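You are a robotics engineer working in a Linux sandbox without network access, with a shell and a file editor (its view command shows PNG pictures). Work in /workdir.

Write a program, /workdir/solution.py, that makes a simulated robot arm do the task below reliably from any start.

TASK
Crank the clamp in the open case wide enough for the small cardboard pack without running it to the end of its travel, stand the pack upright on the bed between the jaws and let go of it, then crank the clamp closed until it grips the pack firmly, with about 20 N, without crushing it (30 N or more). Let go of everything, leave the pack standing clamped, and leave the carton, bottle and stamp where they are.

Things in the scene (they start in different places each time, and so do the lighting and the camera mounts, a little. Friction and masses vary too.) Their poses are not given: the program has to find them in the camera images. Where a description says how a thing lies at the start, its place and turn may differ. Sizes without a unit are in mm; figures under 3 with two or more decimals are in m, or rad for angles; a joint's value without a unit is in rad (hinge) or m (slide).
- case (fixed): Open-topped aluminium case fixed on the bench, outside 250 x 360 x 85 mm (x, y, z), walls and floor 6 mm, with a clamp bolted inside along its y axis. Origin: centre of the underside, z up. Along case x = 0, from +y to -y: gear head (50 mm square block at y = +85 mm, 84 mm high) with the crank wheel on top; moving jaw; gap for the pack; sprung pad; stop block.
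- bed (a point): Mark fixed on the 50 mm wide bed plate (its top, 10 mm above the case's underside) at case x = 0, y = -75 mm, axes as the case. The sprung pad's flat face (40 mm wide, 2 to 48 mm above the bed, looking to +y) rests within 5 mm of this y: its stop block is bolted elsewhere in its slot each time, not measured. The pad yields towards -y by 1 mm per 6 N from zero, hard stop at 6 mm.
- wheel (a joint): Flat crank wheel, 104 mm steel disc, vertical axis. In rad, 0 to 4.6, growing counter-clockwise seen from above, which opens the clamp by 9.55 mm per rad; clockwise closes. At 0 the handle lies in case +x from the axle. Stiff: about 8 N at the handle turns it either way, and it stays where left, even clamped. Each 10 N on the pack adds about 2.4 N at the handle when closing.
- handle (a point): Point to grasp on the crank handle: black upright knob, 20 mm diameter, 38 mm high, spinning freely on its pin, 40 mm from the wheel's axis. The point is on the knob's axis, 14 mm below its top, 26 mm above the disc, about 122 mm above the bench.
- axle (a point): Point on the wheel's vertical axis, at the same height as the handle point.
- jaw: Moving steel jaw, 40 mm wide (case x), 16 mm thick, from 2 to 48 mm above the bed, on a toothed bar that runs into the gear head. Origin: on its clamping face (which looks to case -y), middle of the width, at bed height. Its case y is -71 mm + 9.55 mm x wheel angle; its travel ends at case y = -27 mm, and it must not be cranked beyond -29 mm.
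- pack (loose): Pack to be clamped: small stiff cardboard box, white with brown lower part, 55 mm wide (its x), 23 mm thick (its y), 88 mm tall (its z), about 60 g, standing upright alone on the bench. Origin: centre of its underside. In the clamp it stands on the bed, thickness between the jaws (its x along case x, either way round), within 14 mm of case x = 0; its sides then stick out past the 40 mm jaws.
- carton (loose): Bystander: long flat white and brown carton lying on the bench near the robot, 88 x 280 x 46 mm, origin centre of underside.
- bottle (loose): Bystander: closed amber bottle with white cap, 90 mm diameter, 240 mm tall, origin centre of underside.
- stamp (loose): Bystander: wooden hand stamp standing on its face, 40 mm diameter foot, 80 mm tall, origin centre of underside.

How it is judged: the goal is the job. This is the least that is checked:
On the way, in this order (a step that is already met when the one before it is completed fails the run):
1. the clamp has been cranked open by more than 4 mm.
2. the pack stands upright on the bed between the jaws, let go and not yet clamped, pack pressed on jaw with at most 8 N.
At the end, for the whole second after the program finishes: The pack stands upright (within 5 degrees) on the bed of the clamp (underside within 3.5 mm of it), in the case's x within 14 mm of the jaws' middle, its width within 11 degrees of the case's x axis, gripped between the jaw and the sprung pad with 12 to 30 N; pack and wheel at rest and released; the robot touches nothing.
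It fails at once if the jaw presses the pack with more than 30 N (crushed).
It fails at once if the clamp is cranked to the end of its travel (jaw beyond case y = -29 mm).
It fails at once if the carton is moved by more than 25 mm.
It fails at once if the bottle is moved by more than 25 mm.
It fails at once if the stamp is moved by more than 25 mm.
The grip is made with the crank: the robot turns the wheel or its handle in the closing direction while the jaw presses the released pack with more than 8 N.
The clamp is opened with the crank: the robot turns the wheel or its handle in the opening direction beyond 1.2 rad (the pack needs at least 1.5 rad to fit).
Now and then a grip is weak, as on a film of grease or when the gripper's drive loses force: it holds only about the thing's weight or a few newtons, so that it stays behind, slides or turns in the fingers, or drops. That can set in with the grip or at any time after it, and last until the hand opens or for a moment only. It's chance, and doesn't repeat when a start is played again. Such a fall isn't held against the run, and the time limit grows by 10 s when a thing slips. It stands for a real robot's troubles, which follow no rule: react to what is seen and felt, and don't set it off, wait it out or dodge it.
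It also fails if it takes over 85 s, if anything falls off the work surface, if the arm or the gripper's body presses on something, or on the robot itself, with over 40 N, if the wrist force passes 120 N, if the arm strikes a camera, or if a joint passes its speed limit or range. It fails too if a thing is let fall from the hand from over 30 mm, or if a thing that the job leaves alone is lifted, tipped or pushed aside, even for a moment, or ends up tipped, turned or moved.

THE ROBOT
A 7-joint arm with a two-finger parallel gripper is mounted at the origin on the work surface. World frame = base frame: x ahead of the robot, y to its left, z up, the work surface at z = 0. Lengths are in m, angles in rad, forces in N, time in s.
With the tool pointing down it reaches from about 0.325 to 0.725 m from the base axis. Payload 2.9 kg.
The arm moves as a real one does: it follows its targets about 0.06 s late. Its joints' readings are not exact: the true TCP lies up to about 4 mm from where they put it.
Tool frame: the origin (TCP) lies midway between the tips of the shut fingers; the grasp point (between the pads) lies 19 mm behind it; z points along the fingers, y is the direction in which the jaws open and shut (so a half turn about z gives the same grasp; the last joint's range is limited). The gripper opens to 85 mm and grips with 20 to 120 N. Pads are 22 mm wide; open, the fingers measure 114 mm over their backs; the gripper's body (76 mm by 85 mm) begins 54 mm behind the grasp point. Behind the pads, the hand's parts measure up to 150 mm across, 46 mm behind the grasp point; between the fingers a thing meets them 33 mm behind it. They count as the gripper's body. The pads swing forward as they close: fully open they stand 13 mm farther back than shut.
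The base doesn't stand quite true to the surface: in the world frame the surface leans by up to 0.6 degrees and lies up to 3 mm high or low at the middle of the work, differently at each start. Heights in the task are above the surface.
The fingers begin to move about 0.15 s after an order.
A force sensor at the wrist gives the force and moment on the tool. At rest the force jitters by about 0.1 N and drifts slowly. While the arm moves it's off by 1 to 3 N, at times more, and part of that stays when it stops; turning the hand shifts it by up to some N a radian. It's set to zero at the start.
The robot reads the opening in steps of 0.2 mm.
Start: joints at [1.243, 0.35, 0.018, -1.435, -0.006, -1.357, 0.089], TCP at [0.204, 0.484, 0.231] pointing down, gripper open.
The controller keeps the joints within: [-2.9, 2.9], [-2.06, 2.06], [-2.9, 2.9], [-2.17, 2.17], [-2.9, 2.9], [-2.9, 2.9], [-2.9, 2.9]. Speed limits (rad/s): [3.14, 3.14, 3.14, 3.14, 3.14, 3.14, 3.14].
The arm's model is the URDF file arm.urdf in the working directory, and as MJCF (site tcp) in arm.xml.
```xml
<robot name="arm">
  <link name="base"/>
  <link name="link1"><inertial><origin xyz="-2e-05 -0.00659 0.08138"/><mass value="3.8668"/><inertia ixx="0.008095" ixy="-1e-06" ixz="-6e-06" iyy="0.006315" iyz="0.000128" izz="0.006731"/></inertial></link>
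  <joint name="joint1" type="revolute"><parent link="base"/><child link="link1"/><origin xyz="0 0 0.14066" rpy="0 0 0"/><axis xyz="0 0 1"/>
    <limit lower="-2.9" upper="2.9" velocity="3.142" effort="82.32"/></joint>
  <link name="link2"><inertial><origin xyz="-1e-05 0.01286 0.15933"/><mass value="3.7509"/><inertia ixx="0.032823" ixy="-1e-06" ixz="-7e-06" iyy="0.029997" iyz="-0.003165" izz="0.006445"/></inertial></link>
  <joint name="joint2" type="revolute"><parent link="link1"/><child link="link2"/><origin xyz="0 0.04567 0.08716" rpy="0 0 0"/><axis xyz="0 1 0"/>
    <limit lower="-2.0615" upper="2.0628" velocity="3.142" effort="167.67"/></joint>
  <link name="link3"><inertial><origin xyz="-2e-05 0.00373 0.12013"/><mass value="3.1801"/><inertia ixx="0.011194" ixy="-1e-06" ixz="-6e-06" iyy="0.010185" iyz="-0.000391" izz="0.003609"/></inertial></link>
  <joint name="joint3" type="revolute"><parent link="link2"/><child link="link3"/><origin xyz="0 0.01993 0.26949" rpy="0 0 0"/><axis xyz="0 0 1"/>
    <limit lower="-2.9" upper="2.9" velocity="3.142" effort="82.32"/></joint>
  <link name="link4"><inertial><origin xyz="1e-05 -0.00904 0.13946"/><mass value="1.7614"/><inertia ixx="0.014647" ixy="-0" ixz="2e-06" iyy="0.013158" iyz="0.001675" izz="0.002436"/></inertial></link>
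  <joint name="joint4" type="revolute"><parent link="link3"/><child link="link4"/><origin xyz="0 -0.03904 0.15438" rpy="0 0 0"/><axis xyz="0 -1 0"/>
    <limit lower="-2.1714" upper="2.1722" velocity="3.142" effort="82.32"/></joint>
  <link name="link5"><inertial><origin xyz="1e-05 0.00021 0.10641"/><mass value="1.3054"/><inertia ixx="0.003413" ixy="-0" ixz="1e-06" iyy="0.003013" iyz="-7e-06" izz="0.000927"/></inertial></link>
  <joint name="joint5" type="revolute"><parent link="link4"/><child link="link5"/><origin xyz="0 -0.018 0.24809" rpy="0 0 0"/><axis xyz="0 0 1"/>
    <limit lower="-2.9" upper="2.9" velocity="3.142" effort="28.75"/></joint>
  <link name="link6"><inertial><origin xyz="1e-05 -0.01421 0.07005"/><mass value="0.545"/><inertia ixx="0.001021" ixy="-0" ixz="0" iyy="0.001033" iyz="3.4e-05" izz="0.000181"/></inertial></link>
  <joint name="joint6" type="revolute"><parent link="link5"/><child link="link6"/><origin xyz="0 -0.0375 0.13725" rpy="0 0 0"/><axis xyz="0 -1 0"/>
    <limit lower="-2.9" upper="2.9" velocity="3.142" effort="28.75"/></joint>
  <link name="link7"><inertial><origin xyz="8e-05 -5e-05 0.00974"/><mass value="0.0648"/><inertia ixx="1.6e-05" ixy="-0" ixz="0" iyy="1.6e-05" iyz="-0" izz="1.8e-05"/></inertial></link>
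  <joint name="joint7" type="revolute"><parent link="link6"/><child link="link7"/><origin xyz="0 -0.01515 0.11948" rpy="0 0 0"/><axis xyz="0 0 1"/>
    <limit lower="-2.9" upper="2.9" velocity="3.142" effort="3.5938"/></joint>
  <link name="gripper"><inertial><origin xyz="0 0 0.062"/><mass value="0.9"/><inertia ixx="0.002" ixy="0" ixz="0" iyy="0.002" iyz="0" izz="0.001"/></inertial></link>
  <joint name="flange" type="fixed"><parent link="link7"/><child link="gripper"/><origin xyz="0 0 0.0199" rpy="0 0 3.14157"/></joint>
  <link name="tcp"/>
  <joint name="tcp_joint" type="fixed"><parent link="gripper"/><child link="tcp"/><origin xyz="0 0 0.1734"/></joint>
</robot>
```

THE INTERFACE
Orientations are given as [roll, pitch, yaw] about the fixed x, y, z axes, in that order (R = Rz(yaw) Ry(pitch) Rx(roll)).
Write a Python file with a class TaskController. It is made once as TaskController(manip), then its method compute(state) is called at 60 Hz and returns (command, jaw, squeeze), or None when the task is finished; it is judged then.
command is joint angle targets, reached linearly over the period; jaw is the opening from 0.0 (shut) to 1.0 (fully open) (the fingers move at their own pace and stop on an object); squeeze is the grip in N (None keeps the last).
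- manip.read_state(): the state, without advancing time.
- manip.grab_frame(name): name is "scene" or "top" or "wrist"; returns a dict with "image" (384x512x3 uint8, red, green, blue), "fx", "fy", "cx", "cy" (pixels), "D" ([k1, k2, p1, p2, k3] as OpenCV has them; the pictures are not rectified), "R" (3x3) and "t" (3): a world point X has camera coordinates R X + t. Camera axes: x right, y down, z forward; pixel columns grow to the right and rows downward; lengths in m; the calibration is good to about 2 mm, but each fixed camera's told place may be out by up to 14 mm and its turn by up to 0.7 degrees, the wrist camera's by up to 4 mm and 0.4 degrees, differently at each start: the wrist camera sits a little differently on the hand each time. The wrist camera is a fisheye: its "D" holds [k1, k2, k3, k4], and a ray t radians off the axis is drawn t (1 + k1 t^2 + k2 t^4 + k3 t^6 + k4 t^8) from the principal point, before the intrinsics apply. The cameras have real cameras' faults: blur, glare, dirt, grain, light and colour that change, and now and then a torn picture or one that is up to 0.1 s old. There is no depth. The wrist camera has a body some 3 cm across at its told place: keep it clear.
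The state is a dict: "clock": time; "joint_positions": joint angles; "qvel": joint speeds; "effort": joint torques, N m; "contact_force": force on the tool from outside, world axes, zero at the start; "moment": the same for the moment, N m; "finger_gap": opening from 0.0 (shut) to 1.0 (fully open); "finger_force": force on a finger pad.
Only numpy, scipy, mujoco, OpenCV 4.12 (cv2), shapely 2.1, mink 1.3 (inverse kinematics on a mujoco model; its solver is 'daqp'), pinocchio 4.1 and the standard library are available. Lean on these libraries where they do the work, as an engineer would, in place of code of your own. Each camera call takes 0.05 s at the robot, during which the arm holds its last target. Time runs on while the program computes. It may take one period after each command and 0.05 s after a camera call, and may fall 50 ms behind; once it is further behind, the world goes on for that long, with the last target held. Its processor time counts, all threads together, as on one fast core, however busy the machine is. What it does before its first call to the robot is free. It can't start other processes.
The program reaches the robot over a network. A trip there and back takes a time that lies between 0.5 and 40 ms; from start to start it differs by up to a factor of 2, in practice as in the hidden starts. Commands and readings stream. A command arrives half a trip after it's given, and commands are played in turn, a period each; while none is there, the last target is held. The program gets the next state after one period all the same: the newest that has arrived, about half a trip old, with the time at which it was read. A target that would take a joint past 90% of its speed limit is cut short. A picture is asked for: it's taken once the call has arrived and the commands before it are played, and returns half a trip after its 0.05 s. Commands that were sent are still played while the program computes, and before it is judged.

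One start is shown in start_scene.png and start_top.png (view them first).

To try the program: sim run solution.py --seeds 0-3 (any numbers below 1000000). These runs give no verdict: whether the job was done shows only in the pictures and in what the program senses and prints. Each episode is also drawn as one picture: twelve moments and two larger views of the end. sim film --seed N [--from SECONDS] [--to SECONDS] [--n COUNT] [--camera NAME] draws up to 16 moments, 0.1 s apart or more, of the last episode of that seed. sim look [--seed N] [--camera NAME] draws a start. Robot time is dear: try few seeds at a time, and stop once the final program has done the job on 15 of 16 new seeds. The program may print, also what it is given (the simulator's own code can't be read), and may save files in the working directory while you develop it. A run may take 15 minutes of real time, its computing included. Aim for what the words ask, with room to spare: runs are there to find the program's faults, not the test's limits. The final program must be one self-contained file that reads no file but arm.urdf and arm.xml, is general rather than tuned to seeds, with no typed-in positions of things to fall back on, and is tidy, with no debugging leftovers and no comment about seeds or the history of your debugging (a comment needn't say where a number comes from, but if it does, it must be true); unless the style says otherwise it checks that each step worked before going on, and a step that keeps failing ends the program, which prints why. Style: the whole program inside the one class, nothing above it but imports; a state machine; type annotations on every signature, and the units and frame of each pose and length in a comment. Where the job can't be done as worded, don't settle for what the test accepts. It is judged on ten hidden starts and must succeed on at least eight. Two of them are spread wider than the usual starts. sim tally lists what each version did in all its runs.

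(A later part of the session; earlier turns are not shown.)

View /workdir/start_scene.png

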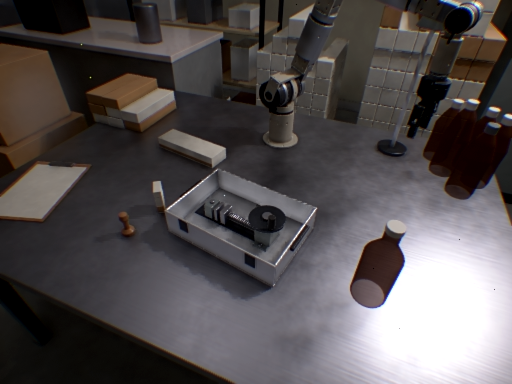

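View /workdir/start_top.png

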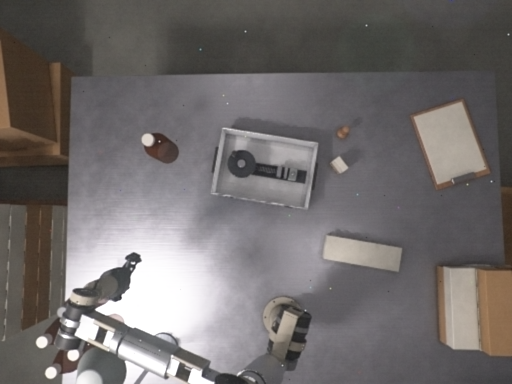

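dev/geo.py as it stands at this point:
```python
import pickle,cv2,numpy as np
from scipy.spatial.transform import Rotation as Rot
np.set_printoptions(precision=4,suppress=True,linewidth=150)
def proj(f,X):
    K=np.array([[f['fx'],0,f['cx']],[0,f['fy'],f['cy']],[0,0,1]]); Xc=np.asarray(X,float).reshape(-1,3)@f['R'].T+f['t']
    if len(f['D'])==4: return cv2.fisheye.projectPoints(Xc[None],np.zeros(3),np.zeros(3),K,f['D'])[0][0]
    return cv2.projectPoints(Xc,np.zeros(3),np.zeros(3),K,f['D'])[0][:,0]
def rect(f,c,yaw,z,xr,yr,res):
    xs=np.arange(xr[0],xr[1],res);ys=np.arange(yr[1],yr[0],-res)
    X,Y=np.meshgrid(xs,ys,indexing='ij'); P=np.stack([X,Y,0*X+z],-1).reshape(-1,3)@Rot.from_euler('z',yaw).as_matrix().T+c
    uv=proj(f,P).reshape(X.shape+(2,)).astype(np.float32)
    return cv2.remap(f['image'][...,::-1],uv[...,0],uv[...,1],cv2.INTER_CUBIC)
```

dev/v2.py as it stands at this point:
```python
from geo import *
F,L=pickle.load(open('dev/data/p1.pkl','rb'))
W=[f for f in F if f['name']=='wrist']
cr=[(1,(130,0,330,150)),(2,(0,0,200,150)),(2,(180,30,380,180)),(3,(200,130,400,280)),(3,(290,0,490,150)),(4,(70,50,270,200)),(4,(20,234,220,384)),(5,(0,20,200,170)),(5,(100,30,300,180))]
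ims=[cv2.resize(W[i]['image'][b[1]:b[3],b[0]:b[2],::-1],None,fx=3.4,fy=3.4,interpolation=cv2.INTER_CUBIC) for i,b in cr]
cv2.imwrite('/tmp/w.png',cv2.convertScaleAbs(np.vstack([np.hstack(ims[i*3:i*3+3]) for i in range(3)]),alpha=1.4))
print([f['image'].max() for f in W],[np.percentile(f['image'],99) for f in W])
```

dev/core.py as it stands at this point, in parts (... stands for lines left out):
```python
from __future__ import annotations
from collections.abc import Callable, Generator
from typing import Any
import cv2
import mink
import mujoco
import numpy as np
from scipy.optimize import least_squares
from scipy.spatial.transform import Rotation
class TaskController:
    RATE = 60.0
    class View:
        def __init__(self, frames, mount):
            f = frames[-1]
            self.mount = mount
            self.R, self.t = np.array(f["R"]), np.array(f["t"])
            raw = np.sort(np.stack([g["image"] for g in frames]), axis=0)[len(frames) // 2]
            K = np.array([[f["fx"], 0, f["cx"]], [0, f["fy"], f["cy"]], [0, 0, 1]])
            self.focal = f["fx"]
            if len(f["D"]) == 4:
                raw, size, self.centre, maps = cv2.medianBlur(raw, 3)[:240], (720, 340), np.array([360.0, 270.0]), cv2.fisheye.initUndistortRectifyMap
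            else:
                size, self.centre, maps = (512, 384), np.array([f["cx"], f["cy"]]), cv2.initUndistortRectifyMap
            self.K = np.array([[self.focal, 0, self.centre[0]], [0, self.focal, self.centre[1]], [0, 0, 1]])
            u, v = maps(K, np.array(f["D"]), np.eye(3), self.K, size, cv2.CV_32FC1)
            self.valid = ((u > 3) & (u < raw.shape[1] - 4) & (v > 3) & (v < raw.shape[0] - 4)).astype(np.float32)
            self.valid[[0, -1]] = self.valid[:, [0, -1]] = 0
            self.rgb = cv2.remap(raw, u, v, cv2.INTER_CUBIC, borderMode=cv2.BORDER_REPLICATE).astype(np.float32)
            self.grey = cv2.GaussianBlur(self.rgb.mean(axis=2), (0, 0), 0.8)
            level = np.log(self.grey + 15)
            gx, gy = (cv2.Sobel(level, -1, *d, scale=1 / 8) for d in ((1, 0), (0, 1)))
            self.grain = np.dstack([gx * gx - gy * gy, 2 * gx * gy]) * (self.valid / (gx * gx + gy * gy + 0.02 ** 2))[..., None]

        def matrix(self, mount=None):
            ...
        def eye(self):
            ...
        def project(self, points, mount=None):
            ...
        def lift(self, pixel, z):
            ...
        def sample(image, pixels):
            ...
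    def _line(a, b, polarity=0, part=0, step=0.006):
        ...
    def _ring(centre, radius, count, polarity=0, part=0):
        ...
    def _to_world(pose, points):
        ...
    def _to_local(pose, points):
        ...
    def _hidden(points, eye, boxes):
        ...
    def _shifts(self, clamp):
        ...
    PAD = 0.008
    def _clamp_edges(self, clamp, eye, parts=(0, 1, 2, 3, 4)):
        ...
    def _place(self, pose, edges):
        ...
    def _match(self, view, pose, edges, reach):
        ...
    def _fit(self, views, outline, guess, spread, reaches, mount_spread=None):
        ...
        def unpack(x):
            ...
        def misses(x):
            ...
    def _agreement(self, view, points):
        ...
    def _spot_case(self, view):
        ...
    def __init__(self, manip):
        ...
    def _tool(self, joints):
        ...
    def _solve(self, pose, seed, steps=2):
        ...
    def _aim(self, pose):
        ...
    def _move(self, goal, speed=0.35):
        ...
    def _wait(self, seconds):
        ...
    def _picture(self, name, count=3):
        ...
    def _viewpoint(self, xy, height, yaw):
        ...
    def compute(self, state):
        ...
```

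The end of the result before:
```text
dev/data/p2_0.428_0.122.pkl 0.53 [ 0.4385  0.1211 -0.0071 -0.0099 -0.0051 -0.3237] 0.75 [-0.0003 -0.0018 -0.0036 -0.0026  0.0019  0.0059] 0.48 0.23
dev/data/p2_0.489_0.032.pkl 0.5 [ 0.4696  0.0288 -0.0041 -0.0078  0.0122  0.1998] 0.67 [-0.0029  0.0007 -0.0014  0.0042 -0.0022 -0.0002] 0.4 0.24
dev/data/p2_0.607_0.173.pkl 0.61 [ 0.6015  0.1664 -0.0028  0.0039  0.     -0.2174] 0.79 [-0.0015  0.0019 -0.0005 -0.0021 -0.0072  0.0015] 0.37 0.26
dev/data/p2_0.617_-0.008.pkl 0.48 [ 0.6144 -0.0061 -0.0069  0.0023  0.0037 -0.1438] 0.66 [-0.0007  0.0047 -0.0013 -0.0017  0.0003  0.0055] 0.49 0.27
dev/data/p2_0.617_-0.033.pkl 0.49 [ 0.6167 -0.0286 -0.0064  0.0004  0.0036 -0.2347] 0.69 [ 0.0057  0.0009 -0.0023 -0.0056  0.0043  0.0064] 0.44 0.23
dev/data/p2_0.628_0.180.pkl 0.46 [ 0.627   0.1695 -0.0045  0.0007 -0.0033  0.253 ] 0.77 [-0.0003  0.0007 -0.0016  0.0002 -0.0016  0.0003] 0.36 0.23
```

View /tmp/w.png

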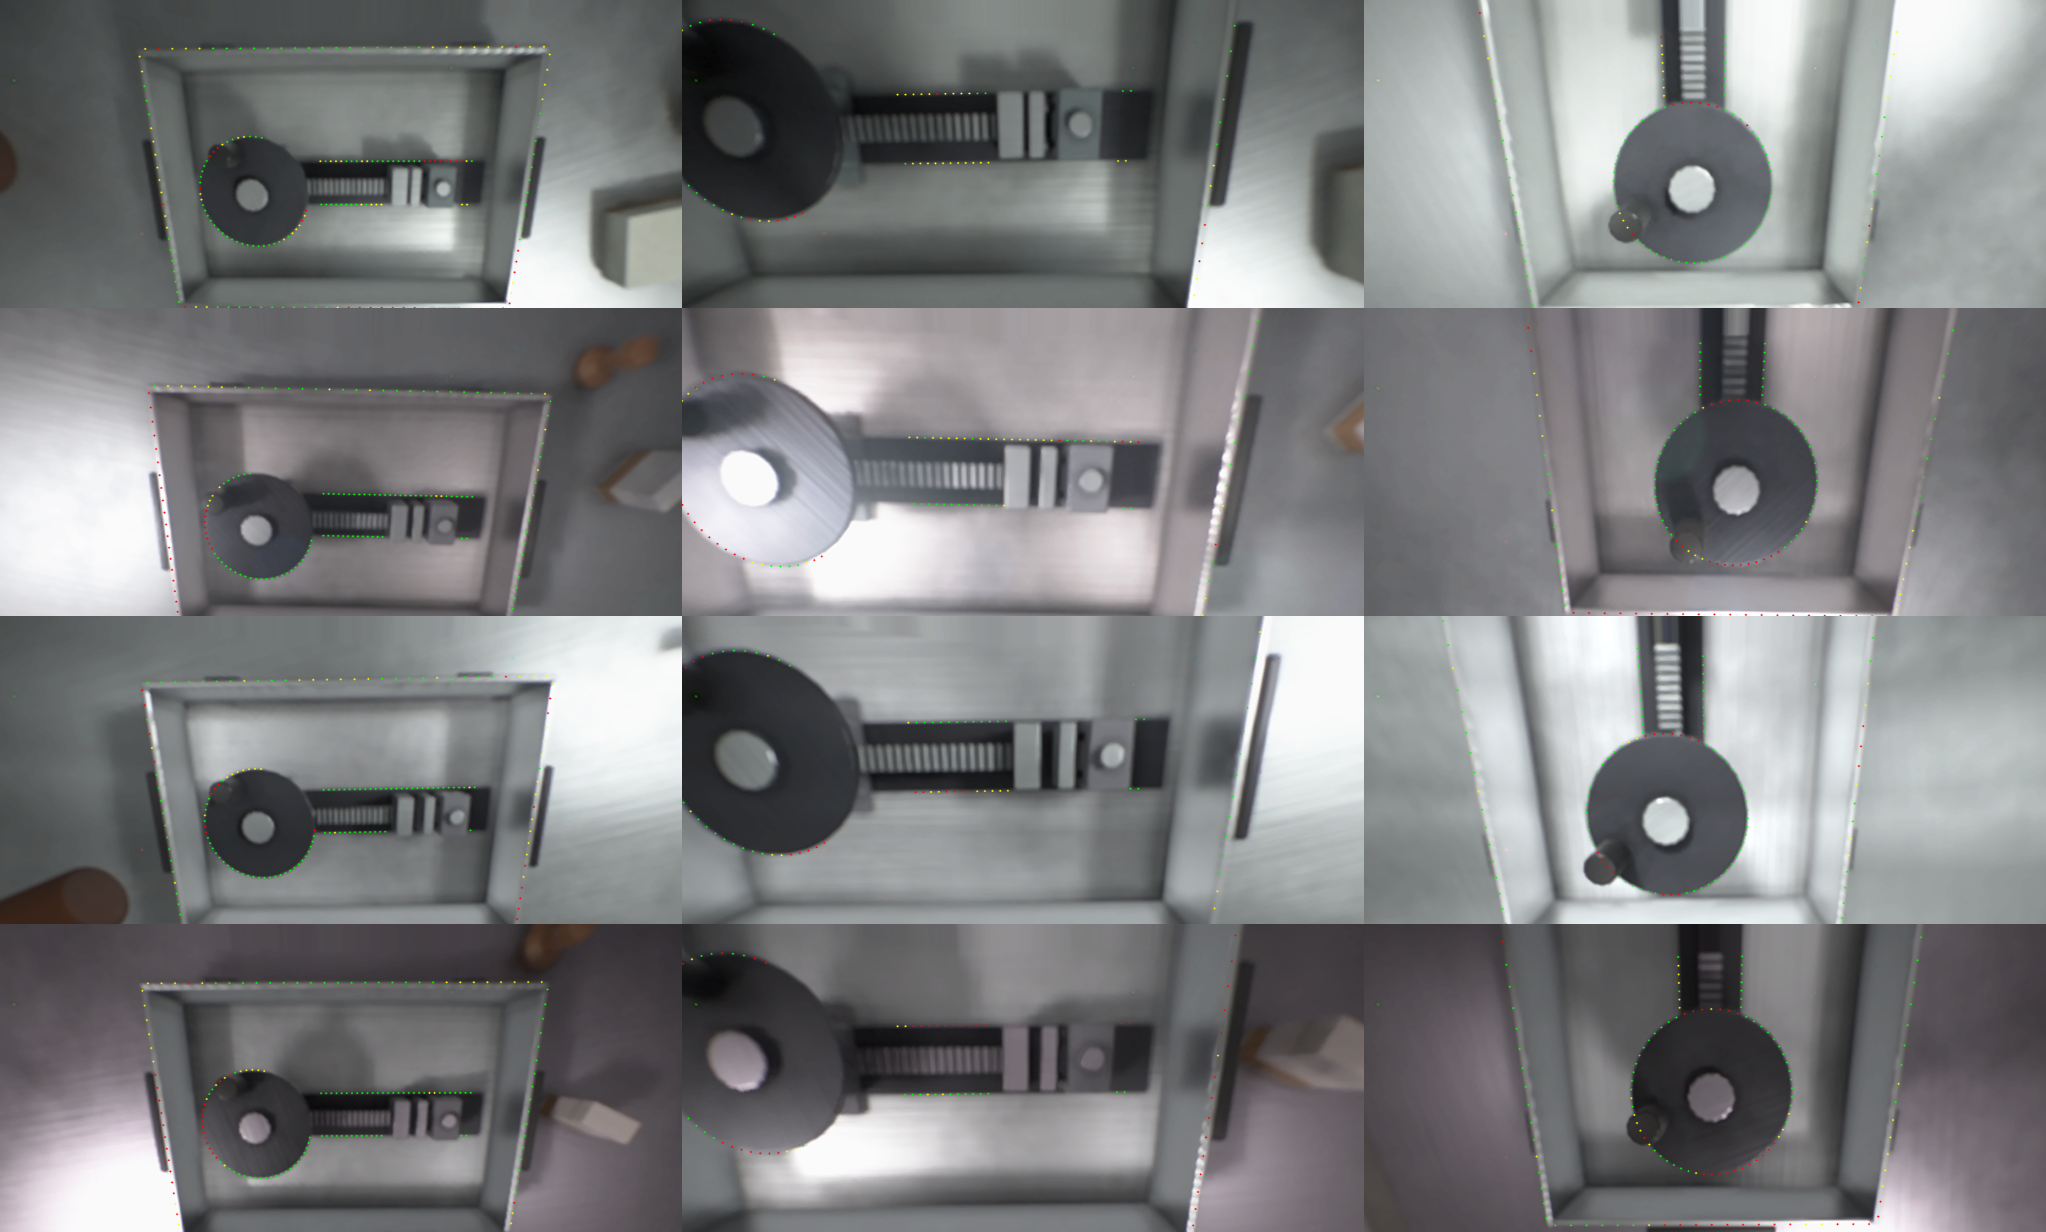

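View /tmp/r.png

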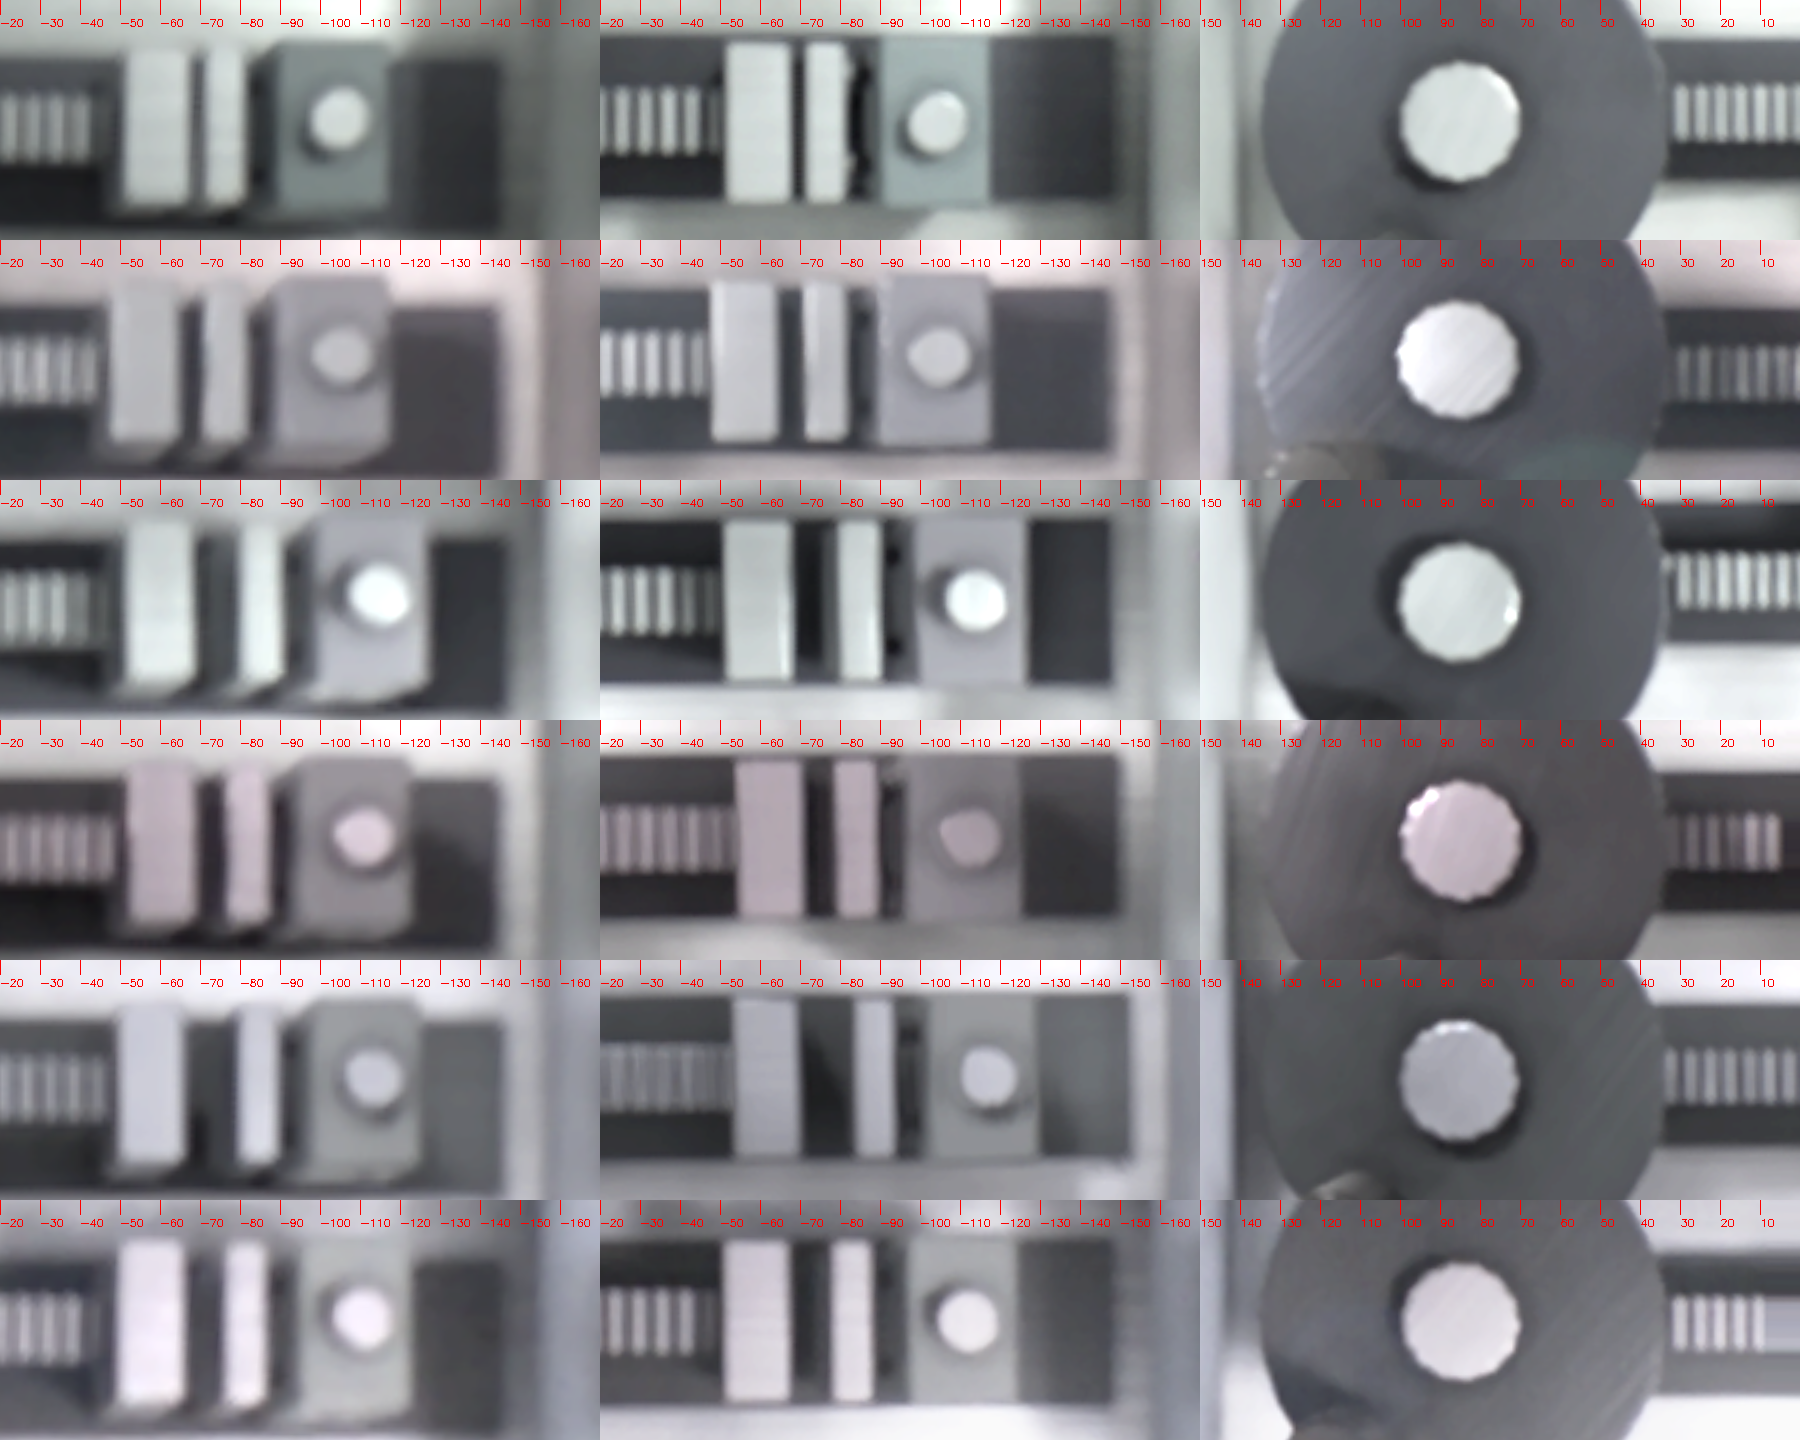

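```bash
cd /workdir; cat > dev/t3.py <<'EOF'
from geo import *
import glob
for p in sorted(glob.glob('dev/data/p2_*')):
    F=pickle.load(open(p,'rb'));print(p)
    for n,fr,pose in F[2:]:
        cs=[-f['R'].T@f['t'] for f in fr]
        g=[cv2.Laplacian(cv2.GaussianBlur(f['image'][:240].mean(2),(0,0),2),-1).astype('f4') for f in fr]
        sh=[cv2.findTransformECC(g[2],g[i],np.eye(2,3,dtype='f4'),cv2.MOTION_TRANSLATION)[1][:,2] for i in (0,1)]
        want=pose[:3]+Rot.from_euler('xyz',[np.pi,0,pose[3]]).apply([.0837,.02,-.1418])
        print('  ',*[(1000*(c-want)).round(1) for c in cs],np.round(sh,2).ravel())
EOF
python dev/t3.py
```

```text
dev/data/p2_0.428_0.122.pkl
   [-1.1  2.8 -0.2] [-1.3  4.3 -0.3] [-1.3  5.1 -0.4] [-0.95  0.28 -0.35  0.12]
   [ 0.9 -0.4  0.3] [ 0.6 -0.5  0.3] [ 0.4 -0.6  0.3] [0.37 0.4  0.16 0.16]
   [-1.3  2.8 -0.2] [-0.9  1.9 -0.1] [-0.5  1.  -0.1] [-1.8  -2.11 -0.9  -1.02]
   [-0.5 -1.   0. ] [-0.4 -1.   0. ] [-0.3 -1.   0. ] [ 0.07 -0.09  0.06 -0.07]
   [ 0.3  0.4 -0.2] [ 0.1 -0.  -0.2] [-0.1 -0.4 -0.2] [0.5  0.23 0.22 0.11]
dev/data/p2_0.489_0.032.pkl
   [-0.7  5.2  0.3] [-0.5  5.7  0.1] [-0.4  4.9 -0. ] [ 0.23 -0.11  0.58  0.02]
   [1.3 5.3 0.8] [1.  5.4 0.5] [0.8 4.1 0.4] [1.08 0.77 1.44 0.3 ]
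   [-0.6 -0.9 -0.5] [-0.5 -0.7 -0.3] [-0.4 -0.5 -0.2] [-0.22  0.49 -0.08  0.22]
   [-0.7 -1.7  0.1] [-0.5 -1.1  0.1] [-0.3 -0.6  0.1] [ 0.3  -0.95  0.15 -0.49]
   [ 0.2  0.4 -0.4] [ 0.1  0.2 -0.4] [ 0.   0.1 -0.4] [0.34 0.25 0.15 0.13]
dev/data/p2_0.607_0.173.pkl
   [-0.1 -1.3  0.8] [-0.1 -0.8  0.5] [-0.1 -0.5  0.3] [-0.25  0.26 -0.12  0.08]
   [ 0.4  0.6 -0.3] [ 0.2  0.2 -0.1] [ 0.1 -0.1 -0. ] [ 0.81 -0.22  0.46 -0.12]
   [ 0.2 -1.8  0.6] [ 0.3 -1.6  0.3] [ 0.1 -1.   0.2] [0.65 0.54 0.57 0.65]
   [-0.2  0.2  0. ] [-0.1  0.1  0. ] [-0.1 -0.  -0. ] [-0.09  0.15 -0.03  0.02]
   [-0.1 -0.7 -0.2] [-0.1 -0.6 -0.2] [-0.1 -0.5 -0.2] [ 0.02 -0.14  0.   -0.06]
dev/data/p2_0.617_-0.008.pkl
   [-0.3  2.4  0.6] [-0.1  4.2  0.3] [-0.1  3.6  0.2] [-0.71  0.19  0.45 -0.09]
   [ 1.   2.5 -0.1] [ 0.3 -0.5 -0. ] [-0.1 -2.4  0. ] [ 5.56 -0.46  2.15 -0.11]
   [-0.7  1.   0.6] [-0.6  1.1  0.3] [-0.5  1.1  0.2] [ 0.02 -0.19 -0.02 -0.16]
   [ 0.2  0.5 -0.5] [ 0.6  2.  -0.3] [ 0.8  2.9 -0.2] [ 0.84 -2.25  0.37 -0.91]
   [-0.2  1.2  1.3] [-0.2  0.7  0.7] [-0.3  0.5  0.4] [0.67 0.41 0.24 0.14]
dev/data/p2_0.617_-0.033.pkl
   [-0.3  0.2  0.5] [-0.2  0.7  0.4] [-0.1  1.4  0.2] [-0.7   0.3  -0.36  0.14]
   [ 1.2  3.4 -0.1] [ 0.5  1.  -0.1] [-0.  -1.1 -0. ] [ 5.42 -0.43  2.61 -0.26]
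   [-0.6  1.5  0.6] [-0.5  1.6  0.3] [-0.4  1.6  0.2] [ 0.11 -0.22  0.04 -0.15]
   [-0.4 -1.4 -0.4] [-0.2 -0.9 -0.3] [-0.1 -0.5 -0.2] [ 0.42 -0.6   0.21 -0.28]
   [0.5 2.5 1.3] [0.2 1.5 0.8] [-0.   0.9  0.5] [1.21 0.48 0.45 0.19]
dev/data/p2_0.628_0.180.pkl
   [ 0.1 -1.3  0.9] [ 0.1 -0.9  0.6] [ 0.  -0.6  0.4] [-0.41  0.15 -0.17  0.08]
   [-0.3  4.3 -0.3] [-0.4  3.9 -0.1] [-0.3  2.5  0.1] [2.04 0.15 1.57 0.02]
   [-0.  -1.5  0.6] [ 0.3 -2.1  0.3] [ 0.7 -2.8  0.1] [-0.12 -1.95 -0.1  -1.39]
   [-0.1  0.7  0.1] [-0.   0.5  0. ] [0.  0.4 0. ] [-0.14  0.28 -0.06  0.11]
   [-0.  -0.5 -0.3] [ 0.  -0.4 -0.2] [ 0.  -0.3 -0.2] [-0.14 -0.05 -0.06 -0.04]
```

```bash
cd /workdir; cat > dev/plot.py <<'EOF'
import cv2,numpy as np
COL=[(200,0,0),(0,140,0),(0,0,220),(180,0,180),(0,160,200),(160,160,0),(0,0,0),(120,120,120)]
def plot(panels,path,W=1600,H=260):
    out=[]
    for title,series in panels:
        im=np.full((H,W,3),255,'u1');xs=np.concatenate([s[0] for s in series]);ys=np.concatenate([s[1] for s in series])
        x0,x1,y0,y1=xs.min(),xs.max(),np.nanmin(ys),np.nanmax(ys)+1e-9
        def ticks(a,b,n):
            s=10**np.floor(np.log10((b-a)/n));s*=next(k for k in(1,2,5,10) if (b-a)/(s*k)<=n);return np.arange(np.ceil(a/s)*s,b,s)
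        X=lambda x:60+(x-x0)/(x1-x0)*(W-70);Y=lambda y:H-20-(y-y0)/(y1-y0)*(H-35)
        for t in ticks(x0,x1,25): cv2.line(im,(int(X(t)),0),(int(X(t)),H-20),(225,)*3);cv2.putText(im,f'{t:.4g}',(int(X(t))-10,H-5),0,.4,(0,0,0))
        for t in ticks(y0,y1,8): cv2.line(im,(60,int(Y(t))),(W,int(Y(t))),(225,)*3);cv2.putText(im,f'{round(t,8):.4g}',(2,int(Y(t))+4),0,.4,(0,0,0))
        for k,(x,y) in enumerate(series): cv2.polylines(im,[np.c_[X(np.array(x)),Y(np.array(y))].astype('i4')],False,COL[k%8],1,cv2.LINE_AA)
        cv2.putText(im,title,(70,12),0,.5,(0,0,0));out.append(im)
    cv2.imwrite(path,np.vstack(out))
EOF
cat > dev/t4.py <<'EOF'
from geo import *
from plot import plot
F,L=pickle.load(open('dev/data/p1.pkl','rb'))
t=np.array([l[0]['clock'] for l in L]);q=np.array([l[0]['joint_positions'] for l in L]);c=np.array([l[1] for l in L]);v=np.array([l[0]['qvel'] for l in L])
cd=np.array([np.interp(t-0.08,t,c[:,j]) for j in range(7)]).T
acc=np.gradient(np.gradient(cd,axis=0),axis=0)*3600
plot([('vel',[(t,v[:,j]) for j in range(7)]),('err mrad',[(t,1000*(q-cd)[:,j]) for j in range(4)]),('err mrad 5-7',[(t,1000*(q-cd)[:,j]) for j in range(4,7)]),('acc j1',[(t,np.clip(acc[:,0],-4,4))]),('effort',[(t,np.array([l[0]['effort'][j] for l in L])) for j in range(4)])],'/tmp/p.png')
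EOF
python dev/t4.py
```

View /tmp/p.png

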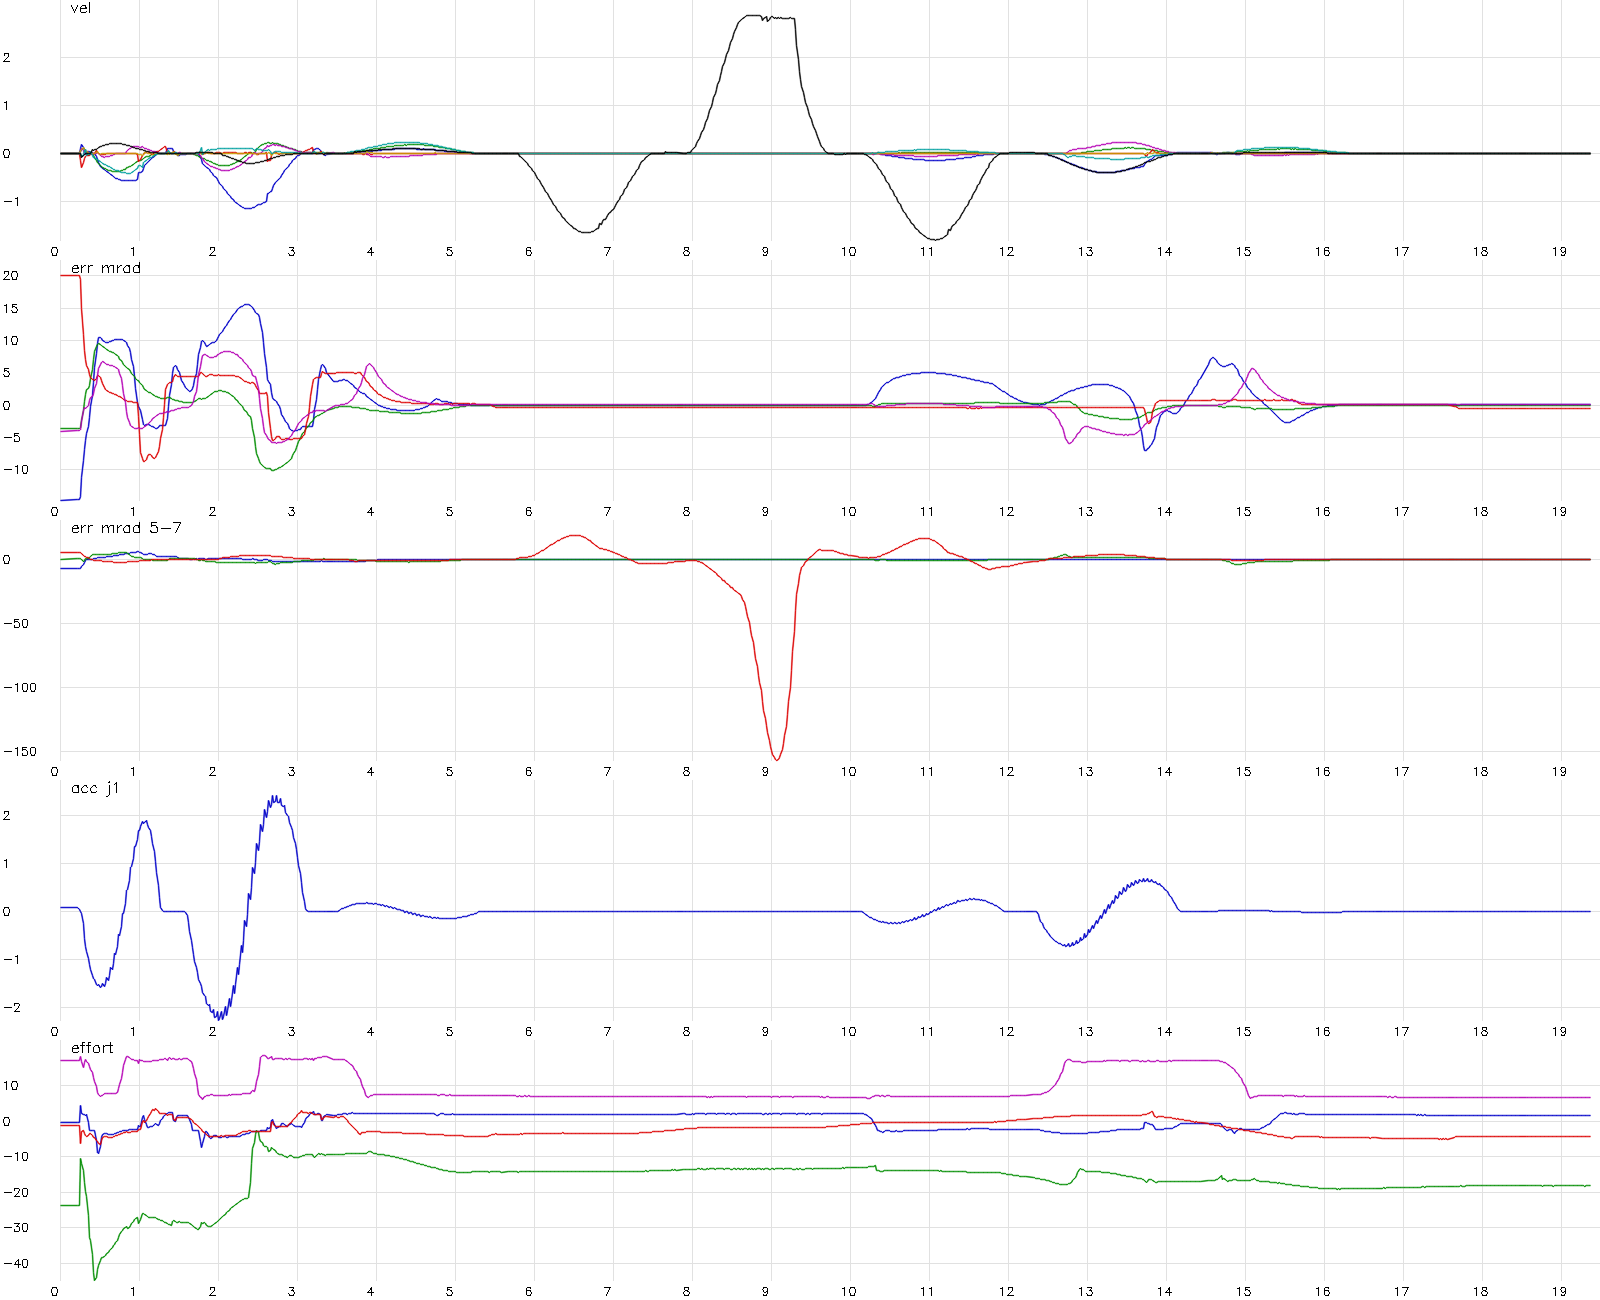

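```bash
cd /workdir; sed -i 's/f = frames\[-1\]/f = frames[len(frames) \/\/ 2]/' dev/core.py
cat > dev/t5.py <<'EOF'
from geo import *
import core,time,glob
from scipy.optimize import least_squares
# joint calibration of the clamp's dimensions over all recorded starts
names='rimx rimy bedw bedend discr discz hubr hubz jawt padt jawz blk0 blk1 blkz boltr boltz bolty'.split()
d0=np.array([.125,.18,.025,-.165,.052,.096,.0148,.102,.016,.010,.058,-.018,-.046,.058,.0075,.064,-.032])
class C(core.TaskController):
    d=d0.copy()
    def allE(s,clamp,eye):
        D=dict(zip(names,s.d));eye=s._to_local(clamp,eye);rows=[];lab=[]
        def add(l,e): rows.append(e);lab.extend([l]*len(e))
        co=np.array([[-1,-1],[1,-1],[1,1],[-1,1],[-1,-1]])
        for a,b in zip(co,co[1:]):
            e=s._line([*a*[.125,.18],.085],[*b*[.125,.18],.085],step=.012);e[:,:2]*=[D['rimx']/.125,D['rimy']/.18];add('rim',e)
        for k in(-1,1): add('bed',s._line([D['bedw']*k,-.065-.09*k,.01],[D['bedw']*k,-.065+.09*k,.01],-1))
        add('bedend',s._line([-.02,D['bedend'],.01],[.02,D['bedend'],.01],-1,0,.004))
        add('disc',s._ring([0,.085,D['discz']],D['discr'],60,-1));add('hub',s._ring([0,.085,D['hubz']],D['hubr'],30,1))
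        add('knob',s._ring([0,.085,.136],.01,16,0,1))
        for l,part,lo,hi,z in(('jaw',2,0,D['jawt'],D['jawz']),('pad',3,-D['padt'],0,D['jawz']),('blk',3,D['blk1'],D['blk0'],D['blkz'])):
            add(l+'lo',s._line([-.016,lo,z],[.016,lo,z],1,part,.002));add(l+'hi',s._line([.016,hi,z],[-.016,hi,z],1,part,.002))
        add('bolt',s._ring([0,D['bolty'],D['boltz']],D['boltr'],16,1,3))
        E=np.vstack(rows);P=E[:,:3]+s._shifts(clamp)[E[:,7].astype(int)];lab=np.array(lab)
        boxes=np.array([[[-0.125,-0.18,0],[-0.119,0.18,0.083]],[[0.119,-0.18,0],[0.125,0.18,0.083]],[[-0.125,-0.18,0],[0.125,-0.174,0.083]],[[-0.125,0.174,0],[0.125,0.18,0.083]],[[-0.023,-0.125,0.011],[0.023,clamp[7]+0.016,0.055]],[[-0.052,0.033,0.09],[0.052,0.137,0.093]]])
        ok=~s._hidden(P,eye,boxes)
        dd=E[:,:3]-[0,.085,0];dd[:,2]=0
        ok&=~((lab=='disc')&(np.einsum('ij,ij->i',eye-E[:,:3],dd)>.052*.02))
        return np.c_[E,np.arange(len(E))],ok,lab
    def out(s,p,e): E,ok,_=s.allE(p,e);return E[ok]
init={'0.428':(.55,-.0665,-.0715),'0.489':(.8,-.064,-.0715),'0.607':(.5,-.066,-.079),'-0.008':(.4,-.067,-.077),'-0.033':(.6,-.065,-.08),'0.628':(.6,-.066,-.077)}
S=[]
for p in sorted(glob.glob('dev/data/p2_*')):
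    c=C(None);F=pickle.load(open(p,'rb'));V=[c.View(fr,c.mounts[n]) for n,fr,_ in F][2:5]
    case,sc=c._spot_case(V[0]);cl=np.r_[case,[v for k,v in init.items() if k in p][0],0]
    cl,q=c._fit(V,lambda p,e:(lambda E:E[E[:,7]==0])(c.out(p,e)),cl,[.01,.01,.004,.006,.006,.05,0,0,0,0],[10,6,4],[.0025]*3+[.004]*3)
    cl,q=c._fit(V,c.out,cl,[.01,.01,.004,.006,.006,.05,.2,.003,.003,0],[5,3,2.5],[.0025]*3+[.004]*3)
    S.append([c,V,cl]);print(cl,q,c.mounts['wrist'])
fixed=[names.index(k) for k in('jawz',)]
for it in range(3):
    M=[[c._match(v,cl,c.out(cl,v.eye()),2.5) for v in V] for c,V,cl in S]
    def res(x,raw=False):
        C.d=d0+x[:len(d0)]*.002;C.d[fixed]=d0[fixed];r=[x[:len(d0)]];o=[]
        E,_,lab=S[0][0].allE(S[0][2],np.array([0,0,1.]))
        for i,((c,V,cl),m) in enumerate(zip(S,M)):
            y=x[len(d0)+16*i:][:16]*.001;pose=cl+y[:10];mo=c.mounts['wrist']+y[10:]
            r+=[mo/([.0025]*3+[.004]*3),pose[2:5]/[.004,.006,.006]]
            for k,(v,(e,px,n,w)) in enumerate(zip(V,m)):
                idx=e[:,8].astype(int);ms=((v.project(c._place(pose,E[idx])[0],mo)-px)*n).sum(1);r.append(np.sqrt(w)*np.arctan(ms/.7));o.append((i,k,lab[idx],ms,w))
        return o if raw else np.concatenate(r)
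    x=least_squares(res,np.zeros(len(d0)+16*len(S)),max_nfev=8).x;o=res(x,True)
    for i,s in enumerate(S): y=x[len(d0)+16*i:][:16]*.001;s[2]=s[2]+y[:10];s[0].mounts['wrist']+=y[10:]
    print({k:round(float(v)*1000,2) for k,v in zip(names,C.d)})
for c,V,cl in S: print(cl,c.mounts['wrist'],'jaw from knob',round(-71+9.55*cl[6],2))
labs=list(dict.fromkeys(np.concatenate([a[2] for a in o])));print('    ',*[f'{l:>7}' for l in labs])
for i,k,l,ms,w in o: print(i,k,' ',*[f'{np.median(ms[(l==a)&(w>.4)]):7.2f}' if ((l==a)&(w>.4)).sum()>3 else '       ' for a in labs])
EOF
OMP_NUM_THREADS=1 python dev/t5.py
```

```text
[ 0.4391  0.1219 -0.007  -0.0111 -0.0086 -0.3226  0.5248 -0.0677 -0.0715  0.    ] 0.7610104055283801 [-0.0004 -0.0018 -0.0036 -0.002   0.0037  0.0077]
[ 0.4689  0.0293 -0.0037 -0.0105  0.0105  0.2021  0.7507 -0.0645 -0.0715  0.    ] 0.7384939344321616 [-0.0018  0.0013 -0.0011  0.0039 -0.0011 -0.0002]
[ 0.6014  0.1662 -0.0025  0.0021 -0.0058 -0.2173  0.5279 -0.0678 -0.0805  0.    ] 0.8100567107469633 [ 0.0009  0.0021 -0.0002 -0.0019 -0.0023  0.0048]
[ 0.6135 -0.0053 -0.0069  0.006   0.0104 -0.1429  0.3845 -0.0697 -0.078   0.    ] 0.7242931101333784 [-0.0016  0.0044 -0.0013  0.0002 -0.0046  0.0026]
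[ 0.6164 -0.0285 -0.0064  0.0059  0.0141 -0.2341  0.6352 -0.0667 -0.0804  0.    ] 0.7545620226782371 [ 0.0029 -0.0006 -0.0027 -0.0021 -0.0034  0.0019]
[ 0.6271  0.1702 -0.0042 -0.0005 -0.0047  0.2496  0.6046 -0.0659 -0.0766  0.    ] 0.7586253468879378 [-0.001   0.0009 -0.0012 -0.0011 -0.0009 -0.0042]
{'rimx': 124.62, 'rimy': 180.23, 'bedw': 24.55, 'bedend': -164.0, 'discr': 51.42, 'discz': 97.07, 'hubr': 14.42, 'hubz': 104.98, 'jawt': 16.55, 'padt': 10.38, 'jawz': 58.0, 'blk0': -18.39, 'blk1': -46.41, 'blkz': 57.35, 'boltr': 6.85, 'boltz': 64.33, 'bolty': -32.5}
{'rimx': 124.46, 'rimy': 180.4, 'bedw': 24.52, 'bedend': -163.33, 'discr': 51.3, 'discz': 97.31, 'hubr': 14.44, 'hubz': 105.68, 'jawt': 16.53, 'padt': 10.37, 'jawz': 58.0, 'blk0': -18.47, 'blk1': -46.42, 'blkz': 56.97, 'boltr': 6.84, 'boltz': 64.5, 'bolty': -32.42}
{'rimx': 124.37, 'rimy': 180.37, 'bedw': 24.52, 'bedend': -163.22, 'discr': 51.29, 'discz': 97.22, 'hubr': 14.44, 'hubz': 105.64, 'jawt': 16.52, 'padt': 10.38, 'jawz': 58.0, 'blk0': -18.48, 'blk1': -46.42, 'blkz': 56.94, 'boltr': 6.84, 'boltz': 64.58, 'bolty': -32.38}
[ 0.4394  0.1226 -0.0069 -0.0002 -0.0032 -0.3269  0.553  -0.0674 -0.0708 -0.0712] [-0.0015 -0.0012 -0.0032 -0.004   0.0039  0.0027] jaw from knob -65.72
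[ 0.4689  0.03   -0.0032 -0.0008  0.012   0.198   0.7641 -0.0645 -0.0711 -0.0115] [-0.0021  0.0013 -0.0009  0.0045  0.     -0.0026] jaw from knob -63.7
[ 0.6013  0.1652 -0.001  -0.0021 -0.003  -0.2196  0.5311 -0.0668 -0.0785  0.0286] [-0.0006  0.0021  0.0002 -0.0016 -0.0045  0.0017] jaw from knob -65.93
[ 0.614  -0.0064 -0.0062  0.0082  0.0095 -0.1403  0.4053 -0.0683 -0.0763 -0.0074] [-0.002   0.0028 -0.0016  0.0035 -0.0059  0.0072] jaw from knob -67.13
[ 0.6166 -0.0294 -0.0053  0.0045  0.0121 -0.2386  0.6441 -0.0655 -0.0788 -0.0722] [ 0.0017 -0.0015 -0.0027  0.0005 -0.0049  0.0004] jaw from knob -64.85
[ 0.6277  0.1692 -0.0029 -0.003   0.0008  0.2516  0.6095 -0.0647 -0.0748  0.0169] [-0.0021 -0.0001 -0.0012  0.0009 -0.0033 -0.0041] jaw from knob -65.18
         rim     bed  bedend    disc     hub    knob   jawlo   jawhi   padlo   padhi   blklo   blkhi    bolt
0 0     -0.04   -0.05   -0.14   -0.06    0.14    0.41   -0.39   -0.13   -0.08   -0.45   -0.08   -0.02   -0.05
0 1     -0.09   -0.09    0.20   -0.44    0.66           -0.12   -0.11    0.11    0.20   -0.24   -0.65    0.16
0 2      0.32    0.12            0.14   -0.15   -0.61                                                        
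1 0     -0.05    0.23    0.65   -0.04   -0.21   -0.27    0.21    0.21    0.25    0.19    0.23    0.62   -0.25
1 1     -0.60   -0.03    0.69   -0.05    0.38            0.05    0.04    0.39    0.30    0.35    0.29   -0.07
1 2     -0.18    0.12            0.22   -0.41   -0.34                                                        
2 0     -0.07    0.09   -0.00   -0.08    0.08   -0.61    0.08    0.25   -0.12    0.23    0.19    0.01   -0.05
2 1      2.16   -0.23   -0.29   -0.28    0.13            0.87    0.04   -0.09    0.02    0.21   -0.48    0.18
2 2      0.33    0.12           -0.02   -0.26   -0.46                                                        
3 0      0.06   -0.01    0.06   -0.05   -0.32   -0.74    0.16   -0.05    0.25    0.05    0.16    1.00   -0.19
3 1     -0.02   -0.39    0.03   -0.19    0.34           -0.02   -0.03   -0.01    0.34    0.13    1.53    0.11
3 2      0.24   -0.18           -0.05   -0.03   -0.09                                                        
4 0     -0.18    0.14    0.07   -0.01   -0.07    0.10   -0.26   -0.31   -0.01   -0.27   -0.28    0.22   -0.15
4 1      0.04   -0.32   -0.03    0.30    0.61           -0.08   -0.65   -0.36   -0.23   -0.36   -0.11   -0.06
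4 2      0.00    0.03            0.22   -0.12   -0.18                                                        
5 0     -0.06    0.33   -0.01    0.01    0.04    1.29    0.01    0.06   -0.11    0.04    0.20    0.01   -0.27
5 1      0.18   -0.17   -0.27    0.19    0.24           -0.07   -0.22   -0.34   -0.18   -0.33   -0.77    0.35
5 2     -0.11    0.07           -0.15   -0.49    0.14
```

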